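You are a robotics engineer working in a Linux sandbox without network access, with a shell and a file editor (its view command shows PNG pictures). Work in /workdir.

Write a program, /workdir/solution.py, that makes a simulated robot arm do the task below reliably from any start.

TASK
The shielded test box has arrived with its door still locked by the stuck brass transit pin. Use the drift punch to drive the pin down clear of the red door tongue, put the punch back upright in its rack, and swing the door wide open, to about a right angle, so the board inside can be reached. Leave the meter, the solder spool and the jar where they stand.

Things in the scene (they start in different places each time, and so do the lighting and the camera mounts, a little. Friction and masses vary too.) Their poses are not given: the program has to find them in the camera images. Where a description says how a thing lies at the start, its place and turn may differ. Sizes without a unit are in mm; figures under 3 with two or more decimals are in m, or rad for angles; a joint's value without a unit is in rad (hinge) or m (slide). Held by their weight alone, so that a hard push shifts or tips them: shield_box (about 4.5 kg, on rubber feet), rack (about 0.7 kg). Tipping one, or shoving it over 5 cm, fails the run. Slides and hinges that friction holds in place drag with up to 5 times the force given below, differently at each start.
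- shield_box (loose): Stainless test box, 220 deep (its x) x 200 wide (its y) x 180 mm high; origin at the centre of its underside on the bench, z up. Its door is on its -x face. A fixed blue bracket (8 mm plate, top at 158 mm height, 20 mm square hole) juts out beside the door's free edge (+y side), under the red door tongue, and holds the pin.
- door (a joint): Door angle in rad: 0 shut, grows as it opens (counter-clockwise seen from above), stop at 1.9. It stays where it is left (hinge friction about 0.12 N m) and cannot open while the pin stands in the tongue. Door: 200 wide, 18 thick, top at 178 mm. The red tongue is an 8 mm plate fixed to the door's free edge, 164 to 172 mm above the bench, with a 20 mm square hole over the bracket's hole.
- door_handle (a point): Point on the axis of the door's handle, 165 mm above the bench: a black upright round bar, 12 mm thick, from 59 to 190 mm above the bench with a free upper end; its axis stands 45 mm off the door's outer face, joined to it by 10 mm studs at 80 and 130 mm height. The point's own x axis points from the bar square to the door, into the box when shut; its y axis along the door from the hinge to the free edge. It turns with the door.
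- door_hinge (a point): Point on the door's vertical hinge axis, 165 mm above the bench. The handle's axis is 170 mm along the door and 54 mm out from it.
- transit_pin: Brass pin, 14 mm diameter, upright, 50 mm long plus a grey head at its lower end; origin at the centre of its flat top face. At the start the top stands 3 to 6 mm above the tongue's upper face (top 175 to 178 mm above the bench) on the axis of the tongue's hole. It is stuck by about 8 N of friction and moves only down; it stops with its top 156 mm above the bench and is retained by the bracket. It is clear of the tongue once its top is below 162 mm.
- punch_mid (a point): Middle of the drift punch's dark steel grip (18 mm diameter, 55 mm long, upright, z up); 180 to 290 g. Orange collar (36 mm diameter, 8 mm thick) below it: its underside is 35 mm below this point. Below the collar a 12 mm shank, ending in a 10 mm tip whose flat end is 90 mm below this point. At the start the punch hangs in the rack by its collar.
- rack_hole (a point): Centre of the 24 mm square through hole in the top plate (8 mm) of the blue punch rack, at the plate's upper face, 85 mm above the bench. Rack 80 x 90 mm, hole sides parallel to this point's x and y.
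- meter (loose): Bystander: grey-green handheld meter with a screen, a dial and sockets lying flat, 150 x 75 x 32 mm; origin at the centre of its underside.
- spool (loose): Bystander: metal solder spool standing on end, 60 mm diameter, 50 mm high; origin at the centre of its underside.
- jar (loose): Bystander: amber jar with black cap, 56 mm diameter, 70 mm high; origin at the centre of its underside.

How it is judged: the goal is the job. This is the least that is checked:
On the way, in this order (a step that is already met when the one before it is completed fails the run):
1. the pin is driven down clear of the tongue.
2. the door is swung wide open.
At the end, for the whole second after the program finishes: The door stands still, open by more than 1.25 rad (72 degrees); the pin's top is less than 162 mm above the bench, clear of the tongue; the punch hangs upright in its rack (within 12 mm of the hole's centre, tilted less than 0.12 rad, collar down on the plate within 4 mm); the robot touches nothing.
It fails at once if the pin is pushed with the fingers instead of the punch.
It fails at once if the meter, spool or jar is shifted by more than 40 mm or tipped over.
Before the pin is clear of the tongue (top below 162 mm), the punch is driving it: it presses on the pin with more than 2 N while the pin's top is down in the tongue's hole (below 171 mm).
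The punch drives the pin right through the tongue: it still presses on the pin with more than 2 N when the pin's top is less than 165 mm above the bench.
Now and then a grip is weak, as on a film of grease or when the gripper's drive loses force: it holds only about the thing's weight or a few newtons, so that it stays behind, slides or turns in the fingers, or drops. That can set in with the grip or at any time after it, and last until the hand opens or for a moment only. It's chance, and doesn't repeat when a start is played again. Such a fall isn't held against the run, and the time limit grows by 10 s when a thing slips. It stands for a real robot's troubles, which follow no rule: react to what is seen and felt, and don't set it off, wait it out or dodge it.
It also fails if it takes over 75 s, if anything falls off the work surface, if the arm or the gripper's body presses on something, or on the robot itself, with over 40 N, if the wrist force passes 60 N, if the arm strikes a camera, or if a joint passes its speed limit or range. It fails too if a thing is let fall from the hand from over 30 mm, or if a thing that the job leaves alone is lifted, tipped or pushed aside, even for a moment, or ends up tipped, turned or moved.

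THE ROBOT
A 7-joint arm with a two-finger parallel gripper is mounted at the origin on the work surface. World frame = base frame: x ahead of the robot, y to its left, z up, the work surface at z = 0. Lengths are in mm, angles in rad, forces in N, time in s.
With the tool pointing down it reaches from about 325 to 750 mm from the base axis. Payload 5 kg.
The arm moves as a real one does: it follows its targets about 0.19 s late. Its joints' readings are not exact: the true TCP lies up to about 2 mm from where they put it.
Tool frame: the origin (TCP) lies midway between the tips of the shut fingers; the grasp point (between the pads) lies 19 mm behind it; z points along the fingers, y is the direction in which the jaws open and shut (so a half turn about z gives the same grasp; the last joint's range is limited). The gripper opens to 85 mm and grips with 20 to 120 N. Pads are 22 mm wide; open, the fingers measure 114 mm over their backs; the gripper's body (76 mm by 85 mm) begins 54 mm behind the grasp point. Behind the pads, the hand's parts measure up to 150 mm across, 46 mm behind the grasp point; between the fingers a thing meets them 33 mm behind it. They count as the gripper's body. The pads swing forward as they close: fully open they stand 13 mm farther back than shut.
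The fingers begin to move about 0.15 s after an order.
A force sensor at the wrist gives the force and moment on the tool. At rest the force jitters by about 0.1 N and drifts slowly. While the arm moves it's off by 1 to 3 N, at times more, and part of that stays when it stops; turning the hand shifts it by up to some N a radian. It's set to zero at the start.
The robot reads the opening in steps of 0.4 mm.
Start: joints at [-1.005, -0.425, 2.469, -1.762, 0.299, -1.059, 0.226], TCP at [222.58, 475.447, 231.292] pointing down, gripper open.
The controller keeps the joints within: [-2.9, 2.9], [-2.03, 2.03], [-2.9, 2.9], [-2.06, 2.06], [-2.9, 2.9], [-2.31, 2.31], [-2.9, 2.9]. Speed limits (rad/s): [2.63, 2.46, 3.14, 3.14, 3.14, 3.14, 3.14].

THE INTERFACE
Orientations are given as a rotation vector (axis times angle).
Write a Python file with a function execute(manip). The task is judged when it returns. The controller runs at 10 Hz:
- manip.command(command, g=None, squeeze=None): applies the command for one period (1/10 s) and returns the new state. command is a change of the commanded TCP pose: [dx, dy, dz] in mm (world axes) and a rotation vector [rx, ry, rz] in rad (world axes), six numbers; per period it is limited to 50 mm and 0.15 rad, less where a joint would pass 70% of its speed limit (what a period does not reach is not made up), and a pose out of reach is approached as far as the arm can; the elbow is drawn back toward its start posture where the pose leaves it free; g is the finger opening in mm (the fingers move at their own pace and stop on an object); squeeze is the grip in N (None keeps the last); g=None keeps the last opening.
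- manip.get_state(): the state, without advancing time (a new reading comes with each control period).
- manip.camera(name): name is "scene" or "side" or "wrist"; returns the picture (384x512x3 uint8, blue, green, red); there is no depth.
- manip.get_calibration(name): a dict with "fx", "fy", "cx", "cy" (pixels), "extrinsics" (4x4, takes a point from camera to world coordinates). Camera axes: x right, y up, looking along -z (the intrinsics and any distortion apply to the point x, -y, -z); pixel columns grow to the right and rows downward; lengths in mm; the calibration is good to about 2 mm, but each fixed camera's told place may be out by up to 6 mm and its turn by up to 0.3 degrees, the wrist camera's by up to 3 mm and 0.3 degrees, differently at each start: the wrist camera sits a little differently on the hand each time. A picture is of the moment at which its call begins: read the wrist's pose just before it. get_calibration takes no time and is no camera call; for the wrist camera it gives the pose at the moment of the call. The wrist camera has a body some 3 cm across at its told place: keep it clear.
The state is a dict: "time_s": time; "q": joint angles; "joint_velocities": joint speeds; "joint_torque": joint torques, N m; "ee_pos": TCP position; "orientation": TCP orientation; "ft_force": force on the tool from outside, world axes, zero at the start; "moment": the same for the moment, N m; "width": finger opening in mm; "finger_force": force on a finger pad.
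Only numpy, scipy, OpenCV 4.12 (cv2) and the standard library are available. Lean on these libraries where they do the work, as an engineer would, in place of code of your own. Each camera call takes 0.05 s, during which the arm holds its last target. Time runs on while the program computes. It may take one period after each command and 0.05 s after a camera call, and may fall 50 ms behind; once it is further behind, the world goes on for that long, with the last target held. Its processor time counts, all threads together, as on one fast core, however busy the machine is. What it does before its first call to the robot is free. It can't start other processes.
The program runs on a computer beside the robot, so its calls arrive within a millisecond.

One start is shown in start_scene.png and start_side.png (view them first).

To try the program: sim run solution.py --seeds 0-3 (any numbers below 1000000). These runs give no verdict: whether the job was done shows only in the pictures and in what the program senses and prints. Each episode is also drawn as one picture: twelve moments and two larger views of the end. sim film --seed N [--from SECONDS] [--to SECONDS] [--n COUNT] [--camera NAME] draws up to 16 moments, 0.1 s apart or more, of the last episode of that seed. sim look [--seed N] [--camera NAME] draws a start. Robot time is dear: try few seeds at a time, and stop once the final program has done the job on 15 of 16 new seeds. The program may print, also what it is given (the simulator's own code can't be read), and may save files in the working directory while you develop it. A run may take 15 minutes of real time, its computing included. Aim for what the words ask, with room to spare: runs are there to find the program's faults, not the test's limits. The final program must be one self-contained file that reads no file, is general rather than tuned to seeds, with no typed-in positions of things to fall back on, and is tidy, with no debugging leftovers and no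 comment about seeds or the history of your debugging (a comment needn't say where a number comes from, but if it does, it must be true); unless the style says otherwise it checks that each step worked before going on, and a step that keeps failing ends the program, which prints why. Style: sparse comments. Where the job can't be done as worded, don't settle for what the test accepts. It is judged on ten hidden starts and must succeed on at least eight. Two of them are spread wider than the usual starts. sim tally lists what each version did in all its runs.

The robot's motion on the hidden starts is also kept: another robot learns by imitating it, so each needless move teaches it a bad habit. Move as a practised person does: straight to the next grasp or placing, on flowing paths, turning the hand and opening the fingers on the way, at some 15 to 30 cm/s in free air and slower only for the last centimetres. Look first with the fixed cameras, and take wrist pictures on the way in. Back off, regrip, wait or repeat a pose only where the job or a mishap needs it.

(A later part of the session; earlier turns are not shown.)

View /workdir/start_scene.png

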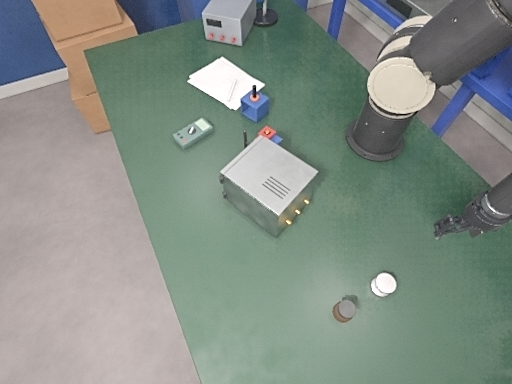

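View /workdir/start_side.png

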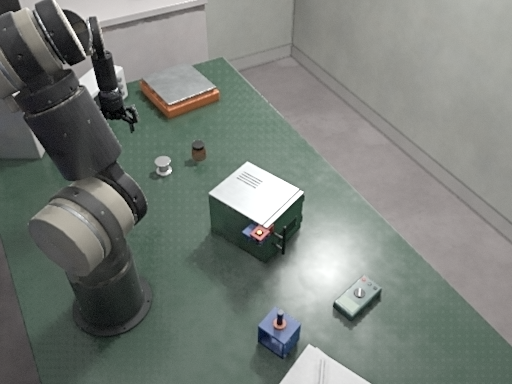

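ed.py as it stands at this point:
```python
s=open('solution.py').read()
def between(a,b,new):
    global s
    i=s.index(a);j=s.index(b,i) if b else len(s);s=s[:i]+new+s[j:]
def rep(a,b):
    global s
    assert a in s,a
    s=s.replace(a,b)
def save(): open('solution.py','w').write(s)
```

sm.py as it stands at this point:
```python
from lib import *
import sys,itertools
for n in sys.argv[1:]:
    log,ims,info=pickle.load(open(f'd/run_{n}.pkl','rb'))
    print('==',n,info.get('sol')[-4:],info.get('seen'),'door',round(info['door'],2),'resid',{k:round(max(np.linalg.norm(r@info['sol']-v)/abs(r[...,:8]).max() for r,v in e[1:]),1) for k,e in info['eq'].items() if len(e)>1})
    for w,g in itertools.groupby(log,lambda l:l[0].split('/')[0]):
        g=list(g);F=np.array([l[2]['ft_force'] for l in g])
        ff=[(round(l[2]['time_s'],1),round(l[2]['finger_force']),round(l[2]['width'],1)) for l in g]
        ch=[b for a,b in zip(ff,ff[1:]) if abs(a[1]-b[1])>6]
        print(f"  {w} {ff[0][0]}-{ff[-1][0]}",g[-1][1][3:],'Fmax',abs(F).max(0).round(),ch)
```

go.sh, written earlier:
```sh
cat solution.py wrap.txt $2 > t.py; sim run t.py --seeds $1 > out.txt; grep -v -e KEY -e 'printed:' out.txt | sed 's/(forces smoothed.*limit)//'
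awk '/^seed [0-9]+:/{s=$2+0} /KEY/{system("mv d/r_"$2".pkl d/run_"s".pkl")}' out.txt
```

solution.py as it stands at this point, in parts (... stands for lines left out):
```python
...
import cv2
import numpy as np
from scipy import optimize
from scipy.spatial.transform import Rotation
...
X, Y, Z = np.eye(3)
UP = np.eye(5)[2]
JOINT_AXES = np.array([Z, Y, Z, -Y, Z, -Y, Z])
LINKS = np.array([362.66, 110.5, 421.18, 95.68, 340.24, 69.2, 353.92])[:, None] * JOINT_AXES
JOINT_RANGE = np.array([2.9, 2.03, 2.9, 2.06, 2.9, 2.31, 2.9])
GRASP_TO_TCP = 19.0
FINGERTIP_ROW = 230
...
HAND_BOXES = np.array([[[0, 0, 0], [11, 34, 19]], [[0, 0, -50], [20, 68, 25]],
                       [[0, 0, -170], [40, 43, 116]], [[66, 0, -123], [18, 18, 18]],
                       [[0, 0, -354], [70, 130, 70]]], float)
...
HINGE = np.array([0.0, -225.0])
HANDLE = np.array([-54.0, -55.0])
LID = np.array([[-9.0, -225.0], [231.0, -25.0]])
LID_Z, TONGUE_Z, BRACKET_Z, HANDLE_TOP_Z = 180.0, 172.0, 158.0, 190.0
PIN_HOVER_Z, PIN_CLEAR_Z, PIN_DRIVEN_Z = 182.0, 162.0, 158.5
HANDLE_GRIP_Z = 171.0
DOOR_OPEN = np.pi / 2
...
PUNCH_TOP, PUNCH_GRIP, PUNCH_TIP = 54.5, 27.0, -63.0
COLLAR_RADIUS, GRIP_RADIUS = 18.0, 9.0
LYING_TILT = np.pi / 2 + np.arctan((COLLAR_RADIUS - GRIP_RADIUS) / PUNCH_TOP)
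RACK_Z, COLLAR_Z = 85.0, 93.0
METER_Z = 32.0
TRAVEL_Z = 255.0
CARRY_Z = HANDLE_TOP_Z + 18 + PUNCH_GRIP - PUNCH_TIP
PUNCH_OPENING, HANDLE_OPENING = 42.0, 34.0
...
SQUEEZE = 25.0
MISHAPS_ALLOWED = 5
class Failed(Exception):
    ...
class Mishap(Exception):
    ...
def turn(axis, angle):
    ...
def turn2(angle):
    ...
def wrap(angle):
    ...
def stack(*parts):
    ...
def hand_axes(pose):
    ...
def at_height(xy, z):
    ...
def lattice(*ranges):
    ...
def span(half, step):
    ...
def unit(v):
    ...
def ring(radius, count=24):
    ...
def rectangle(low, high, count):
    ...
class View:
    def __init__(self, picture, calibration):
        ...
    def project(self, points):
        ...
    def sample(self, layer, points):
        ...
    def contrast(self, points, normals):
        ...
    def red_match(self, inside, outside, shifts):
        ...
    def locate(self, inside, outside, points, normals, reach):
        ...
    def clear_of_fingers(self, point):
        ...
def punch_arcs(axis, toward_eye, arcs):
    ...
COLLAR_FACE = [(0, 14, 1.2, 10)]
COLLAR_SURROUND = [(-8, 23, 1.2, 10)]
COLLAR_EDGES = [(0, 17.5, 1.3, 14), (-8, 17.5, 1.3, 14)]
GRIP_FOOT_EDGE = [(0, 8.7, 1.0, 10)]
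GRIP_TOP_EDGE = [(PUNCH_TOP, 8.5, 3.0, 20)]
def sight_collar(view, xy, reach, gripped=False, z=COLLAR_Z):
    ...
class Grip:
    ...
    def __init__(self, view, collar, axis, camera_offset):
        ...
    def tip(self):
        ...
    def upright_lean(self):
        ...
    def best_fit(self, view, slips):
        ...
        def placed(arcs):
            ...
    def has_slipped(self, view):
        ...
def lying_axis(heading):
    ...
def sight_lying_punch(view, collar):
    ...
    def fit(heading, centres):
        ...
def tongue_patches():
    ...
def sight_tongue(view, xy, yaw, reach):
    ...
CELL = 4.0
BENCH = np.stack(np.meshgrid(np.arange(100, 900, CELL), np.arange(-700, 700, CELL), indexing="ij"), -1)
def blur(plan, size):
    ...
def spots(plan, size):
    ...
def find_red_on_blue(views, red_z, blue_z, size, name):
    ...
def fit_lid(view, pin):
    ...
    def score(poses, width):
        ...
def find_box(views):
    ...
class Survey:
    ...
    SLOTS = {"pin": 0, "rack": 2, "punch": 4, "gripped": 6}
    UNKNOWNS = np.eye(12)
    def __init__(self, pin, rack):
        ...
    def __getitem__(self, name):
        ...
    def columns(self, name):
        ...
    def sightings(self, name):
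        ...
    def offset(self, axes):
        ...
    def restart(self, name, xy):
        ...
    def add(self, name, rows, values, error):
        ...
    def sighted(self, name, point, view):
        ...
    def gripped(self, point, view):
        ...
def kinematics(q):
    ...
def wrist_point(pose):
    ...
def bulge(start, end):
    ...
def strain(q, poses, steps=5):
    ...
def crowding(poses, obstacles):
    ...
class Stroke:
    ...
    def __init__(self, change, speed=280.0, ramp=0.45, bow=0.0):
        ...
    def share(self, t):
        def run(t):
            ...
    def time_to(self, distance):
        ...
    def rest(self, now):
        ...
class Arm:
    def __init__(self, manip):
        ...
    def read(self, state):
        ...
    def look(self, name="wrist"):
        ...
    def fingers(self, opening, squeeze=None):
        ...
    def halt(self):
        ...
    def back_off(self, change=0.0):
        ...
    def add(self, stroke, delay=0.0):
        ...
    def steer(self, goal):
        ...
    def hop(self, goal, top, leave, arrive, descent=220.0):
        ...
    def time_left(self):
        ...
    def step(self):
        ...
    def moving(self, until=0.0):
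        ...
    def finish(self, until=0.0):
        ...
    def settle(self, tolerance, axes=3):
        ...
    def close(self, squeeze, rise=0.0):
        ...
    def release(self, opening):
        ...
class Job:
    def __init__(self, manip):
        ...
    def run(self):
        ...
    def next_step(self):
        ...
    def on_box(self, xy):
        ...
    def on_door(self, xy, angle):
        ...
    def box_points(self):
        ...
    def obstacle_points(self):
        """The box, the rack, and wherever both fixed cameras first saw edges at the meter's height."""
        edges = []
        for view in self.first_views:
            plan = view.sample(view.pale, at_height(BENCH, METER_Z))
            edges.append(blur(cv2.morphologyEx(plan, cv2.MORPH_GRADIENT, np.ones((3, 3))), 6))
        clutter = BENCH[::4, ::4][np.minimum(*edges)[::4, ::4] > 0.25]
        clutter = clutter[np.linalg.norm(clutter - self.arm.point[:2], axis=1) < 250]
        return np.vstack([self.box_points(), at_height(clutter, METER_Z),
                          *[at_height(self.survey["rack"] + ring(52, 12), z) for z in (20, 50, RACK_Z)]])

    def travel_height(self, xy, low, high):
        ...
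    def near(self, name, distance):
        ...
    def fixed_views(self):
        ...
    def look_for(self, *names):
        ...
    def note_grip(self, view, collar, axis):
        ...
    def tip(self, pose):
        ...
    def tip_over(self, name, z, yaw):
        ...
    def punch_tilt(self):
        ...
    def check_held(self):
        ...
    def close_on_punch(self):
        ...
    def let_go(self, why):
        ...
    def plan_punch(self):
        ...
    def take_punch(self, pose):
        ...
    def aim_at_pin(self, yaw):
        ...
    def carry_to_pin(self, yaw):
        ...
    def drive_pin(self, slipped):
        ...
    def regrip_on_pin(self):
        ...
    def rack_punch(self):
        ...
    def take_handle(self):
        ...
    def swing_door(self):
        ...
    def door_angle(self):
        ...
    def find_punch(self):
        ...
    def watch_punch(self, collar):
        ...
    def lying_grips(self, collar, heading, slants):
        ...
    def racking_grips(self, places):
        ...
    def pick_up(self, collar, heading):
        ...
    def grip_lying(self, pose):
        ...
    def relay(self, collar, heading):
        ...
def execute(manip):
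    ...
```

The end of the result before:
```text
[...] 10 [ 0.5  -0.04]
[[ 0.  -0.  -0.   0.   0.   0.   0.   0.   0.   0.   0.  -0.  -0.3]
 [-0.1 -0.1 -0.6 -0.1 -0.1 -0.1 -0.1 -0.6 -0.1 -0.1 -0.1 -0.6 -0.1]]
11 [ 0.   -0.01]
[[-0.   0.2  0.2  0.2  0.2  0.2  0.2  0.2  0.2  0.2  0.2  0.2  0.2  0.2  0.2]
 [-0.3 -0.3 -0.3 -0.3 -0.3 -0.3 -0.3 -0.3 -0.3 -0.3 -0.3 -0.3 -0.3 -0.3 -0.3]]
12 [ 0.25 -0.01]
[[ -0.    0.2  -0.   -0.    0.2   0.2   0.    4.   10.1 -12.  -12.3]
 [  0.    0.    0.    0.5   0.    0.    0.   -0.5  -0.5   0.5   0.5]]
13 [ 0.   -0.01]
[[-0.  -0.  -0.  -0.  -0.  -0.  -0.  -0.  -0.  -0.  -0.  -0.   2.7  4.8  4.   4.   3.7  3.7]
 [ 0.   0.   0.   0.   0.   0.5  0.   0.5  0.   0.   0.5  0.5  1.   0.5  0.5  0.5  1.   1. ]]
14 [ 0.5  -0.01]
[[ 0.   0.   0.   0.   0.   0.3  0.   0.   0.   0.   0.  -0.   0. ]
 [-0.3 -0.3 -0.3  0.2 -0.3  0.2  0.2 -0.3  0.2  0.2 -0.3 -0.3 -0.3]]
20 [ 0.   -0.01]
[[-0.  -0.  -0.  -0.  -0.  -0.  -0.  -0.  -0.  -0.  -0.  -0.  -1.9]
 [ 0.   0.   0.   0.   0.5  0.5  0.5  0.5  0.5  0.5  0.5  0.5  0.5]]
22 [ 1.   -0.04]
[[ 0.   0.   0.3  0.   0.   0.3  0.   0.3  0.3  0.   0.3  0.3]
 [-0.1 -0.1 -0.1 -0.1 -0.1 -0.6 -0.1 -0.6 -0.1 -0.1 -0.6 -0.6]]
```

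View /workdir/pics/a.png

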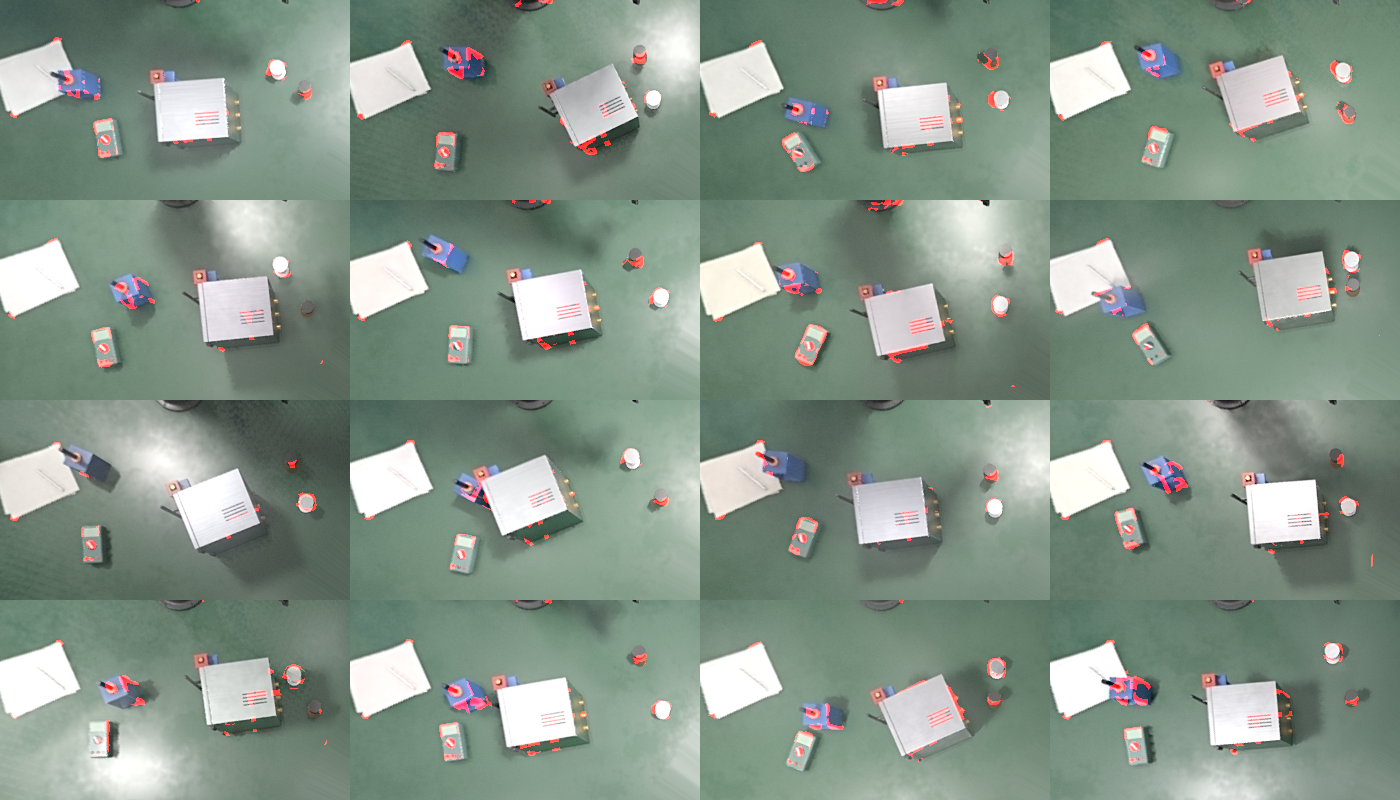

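```bash
cd /workdir; python - <<'E'
from ed import *
rep("BENCH[::4, ::4][np.minimum(*edges)[::4, ::4] > 0.25]","16 * np.unique(np.round(BENCH[np.minimum(*edges) > 0.22] / 16), axis=0)")
save()
E
sh go.sh 21 f_drop.txt; sh go.sh 23-26 f_drop.txt; python sm.py 21 23 24 25 26
```

```text
seed 21: ran (9.96 s, 0.46 s of it while the program computed)
  peaks : {'wrist_N': 3.73, 'joint_speed': 0.42}
    FAULT [np.str_('carry_to_pin'), np.int64(9), 0]
    SLIP [-12.75    0.283] at [ 522. -218.  298.]
    Mishap: the punch left the fingers
    coarse [ 480. -124.   18.]
    lying (array([ 465.83571429, -115.10714286,   18.        ]), np.float64(1.155)) 8.2083
    grip (array([[477.79134914, -88.03001325,  25.        ,   1.155     ,
              0.85      ]]), array([14.26944529]))
    Stopped: the dropped punch lies where the hand cannot get at it
seed 21 drawn, picture: /workdir/pics/film_39_21.png
1 run
seed 23: ran (10.65 s, 0.45 s of it while the program computed)
  peaks : {'wrist_N': 3.84, 'joint_speed': 0.54}
    FAULT [np.str_('carry_to_pin'), np.int64(15), 0]
    SLIP [-30.15   0.47] at [519. -21. 300.]
    Mishap: the punch left the fingers
    coarse [548. -68.  18.]
    lying (array([562.2, -69.1,  18. ]), np.float64(-1.0050000000000001)) 8.9167
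    grip (array([[578.06774164, -94.08645488,  25.        ,   2.13659265,
             -0.65      ]]), array([9.98145898]))
    Stopped: the dropped punch lies where the hand cannot get at it
seed 24: ran (15.47 s, 0.42 s of it while the program computed)
  peaks : {'wrist_N': 5.63, 'joint_speed': 0.34}
    FAULT [np.str_('rack_punch'), np.int64(13), 0]
    Mishap: the punch left the fingers
    coarse [ 468. -208.   18.]
    lying (array([ 467.2, -209. ,   18. ]), np.float64(-1.275)) 13.7583
    grip (array([[ 475.82819458, -237.31364354,   25.        ,    1.86659265,
              -0.65      ]]), array([25.46815644]))
    Stopped: the dropped punch lies where the hand cannot get at it
seed 25: ran (13.03 s, 0.88 s of it while the program computed)
  peaks : {'wrist_N': 3.58, 'joint_speed': 0.31}
    FAULT [np.str_('carry_to_pin'), np.int64(11), 0]
    SLIP [-7.7   -0.008] at [ 488. -145.  300.]
    SLIP [-37.2     0.414] at [491. -75. 300.]
    Mishap: the punch left the fingers
    coarse [512. -52.  18.]
    lying (array([ 448.13864469, -130.36098901,   18.        ]), np.float64(0.255)) 11.2833
    grip (array([[ 4.76780631e+02, -1.22894746e+02,  2.50000000e+01,
             2.55000000e-01,  8.50000000e-01]]), array([16.21625679]))
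    Stopped: the dropped punch lies where the hand cannot get at it
seed 26: stopped at 75.00 s: out of time (75.0 s, 1.94 s of it while the program computed)
  peaks : {'wrist_N': 3.65, 'joint_speed': 0.33}
    FAULT [np.str_('carry_to_pin'), np.int64(11), 0]
    Mishap: the punch left the fingers
    coarse [ 436. -180.   18.]
    lying (array([ 434.6, -178.9,   18. ]), np.float64(1.575)) 8.6667
    grip (array([[ 434.47557532, -149.30113734,   25.        ,    1.575     ,
               0.65      ]]), array([19.68107022]))
    coarse [ 408. -156.   18.]
    lying (array([ 409.4, -158. ,   18. ]), np.float64(0.375)) 21.6083
    grip (array([[ 4.36942211e+02, -1.47158654e+02,  2.50000000e+01,
             3.75000000e-01,  6.50000000e-01]]), array([3.99647855]))
    coarse [ 408. -136.   18.]
    lying (array([ 408.3, -140.4,   18. ]), np.float64(-0.22499999999999998)) 31.1
    grip (array([[ 4.37153052e+02, -1.47003753e+02,  2.50000000e+01,
            -2.25000000e-01,  6.50000000e-01]]), array([8.76843339]))
    coarse [ 412. -156.   18.]
    lying (array([ 412.6 , -157.95,   18.  ]), np.float64(0.375)) 40.9417
    grip (array([[ 440.14221065, -147.10865393,   25.        ,   -2.76659265,
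              -0.85      ]]), array([5.18467438]))
    coarse [ 412. -156.   18.]
    lying (array([ 412.7, -157.8,   18. ]), np.float64(0.36)) 49.5667
    grip (array([[ 440.40172631, -147.37299122,   25.        ,   -2.78159265,
              -0.85      ]]), array([5.70506265]))
    coarse [ 412. -156.   18.]
    lying (array([ 413.5, -157.9,   18. ]), np.float64(0.36)) 58.1417
    grip (array([[ 441.20172631, -147.47299122,   25.        ,   -2.78159265,
              -0.85      ]]), array([6.17643661]))
    coarse [ 412. -156.   18.]
    lying (array([ 413.7, -158.1,   18. ]), np.float64(0.36)) 66.7167
    grip (array([[ 441.40172631, -147.67299122,   25.        ,   -2.78159265,
              -0.85      ]]), array([6.27447634]))
    coarse [ 412. -156.   18.]
seed 23 drawn, picture: /workdir/pics/film_43_23.png
seed 24 drawn, picture: /workdir/pics/film_43_24.png
seed 25 drawn, picture: /workdir/pics/film_43_25.png
seed 26 drawn, picture: /workdir/pics/film_43_26.png
4 run
== 21 [-0.62  0.59 -0.08  0.18] {'camera': 0, 'pin': 1, 'rack': 3, 'punch': 0, 'gripped': 2} door 0.0 resid {'pin': np.float64(1.6), 'rack': np.float64(0.4), 'gripped': np.float64(0.0)}
  take_punch 0.3-5.0 [1.6 0.2] Fmax [2. 2. 2.] [(5.0, 26, 17.4)]
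  carry_to_pin 5.2-6.5 [1.6  0.23] Fmax [2. 2. 4.] [(6.1, 0, 23.1)]
  find_punch 6.7-8.2 [1.6 0. ] Fmax [2. 2. 1.] []
== 23 [ 0.23  0.32  0.06 -0.11] {'camera': 0, 'pin': 2, 'rack': 3, 'punch': 0, 'gripped': 2} door 0.0 resid {'pin': np.float64(0.7), 'rack': np.float64(0.8), 'gripped': np.float64(0.1)}
  take_punch 0.3-5.1 [1.8 0.2] Fmax [2. 2. 2.] [(5.0, 26, 17.4)]
  carry_to_pin 5.2-7.3 [1.8  0.23] Fmax [2. 1. 5.] [(6.8, 0, 29.5)]
  find_punch 7.4-8.9 [1.8 0. ] Fmax [1. 2. 1.] []
== 24 [-0.83  2.56 -0.16  0.33] {'camera': 0, 'pin': 4, 'rack': 3, 'punch': 0, 'gripped': 2} door 0.0 resid {'pin': np.float64(0.4), 'rack': np.float64(0.3), 'gripped': np.float64(0.1)}
  take_punch 0.3-5.0 [1.2 0.2] Fmax [4. 2. 3.] [(4.9, 25, 17.4)]
  carry_to_pin 5.2-8.0 [1.2 0.2] Fmax [2. 2. 4.] []
  drive_pin 8.2-10.2 [1.2 0.2] Fmax [1. 0. 6.] []
  rack_punch 10.3-12.0 [1.2 0.2] Fmax [1. 2. 5.] [(11.6, 0, 23.1)]
  find_punch 12.1-13.8 [1.2 0. ] Fmax [1. 1. 1.] []
== 25 [ 0.27  2.3   0.01 -0.06] {'camera': 0, 'pin': 4, 'rack': 4, 'punch': 0, 'gripped': 2} door 0.0 resid {'pin': np.float64(0.5), 'rack': np.float64(0.3), 'gripped': np.float64(0.1)}
  take_punch 0.3-4.9 [1.2 0.2] Fmax [2. 2. 2.] [(4.8, 25, 17.4)]
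  carry_to_pin 5.1-6.8 [1.2  0.19] Fmax [2. 1. 3.] [(6.3, 0, 23.1)]
  find_punch 6.9-11.3 [1.2 0. ] Fmax [1. 1. 1.] []
== 26 [ 1.06  1.13  0.22 -0.42] {'camera': 0, 'pin': 2, 'rack': 3, 'punch': 0, 'gripped': 2} door 0.0 resid {'pin': np.float64(2.7), 'rack': np.float64(2.3), 'gripped': np.float64(0.1)}
  take_punch 0.3-5.3 [1.   0.28] Fmax [1. 2. 3.] [(5.2, 26, 17.4)]
  carry_to_pin 5.4-6.9 [1.   0.28] Fmax [1. 1. 4.] [(6.5, 0, 23.1)]
  find_punch 7.0-74.9 [-2.78 -0.2 ] Fmax [2. 2. 5.] [(14.2, 27, 16.7), (19.0, 0, 22.8), (24.4, 27, 16.7), (28.5, 0, 22.8), (34.2, 27, 16.7), (38.3, 0, 22.8), (43.7, 27, 16.7), (46.9, 0, 22.8), (52.3, 27, 16.7), (55.5, 0, 22.8), (60.9, 27, 16.7), (64.1, 0, 22.8), (69.5, 27, 16.7), (72.7, 0, 22.8)]
```

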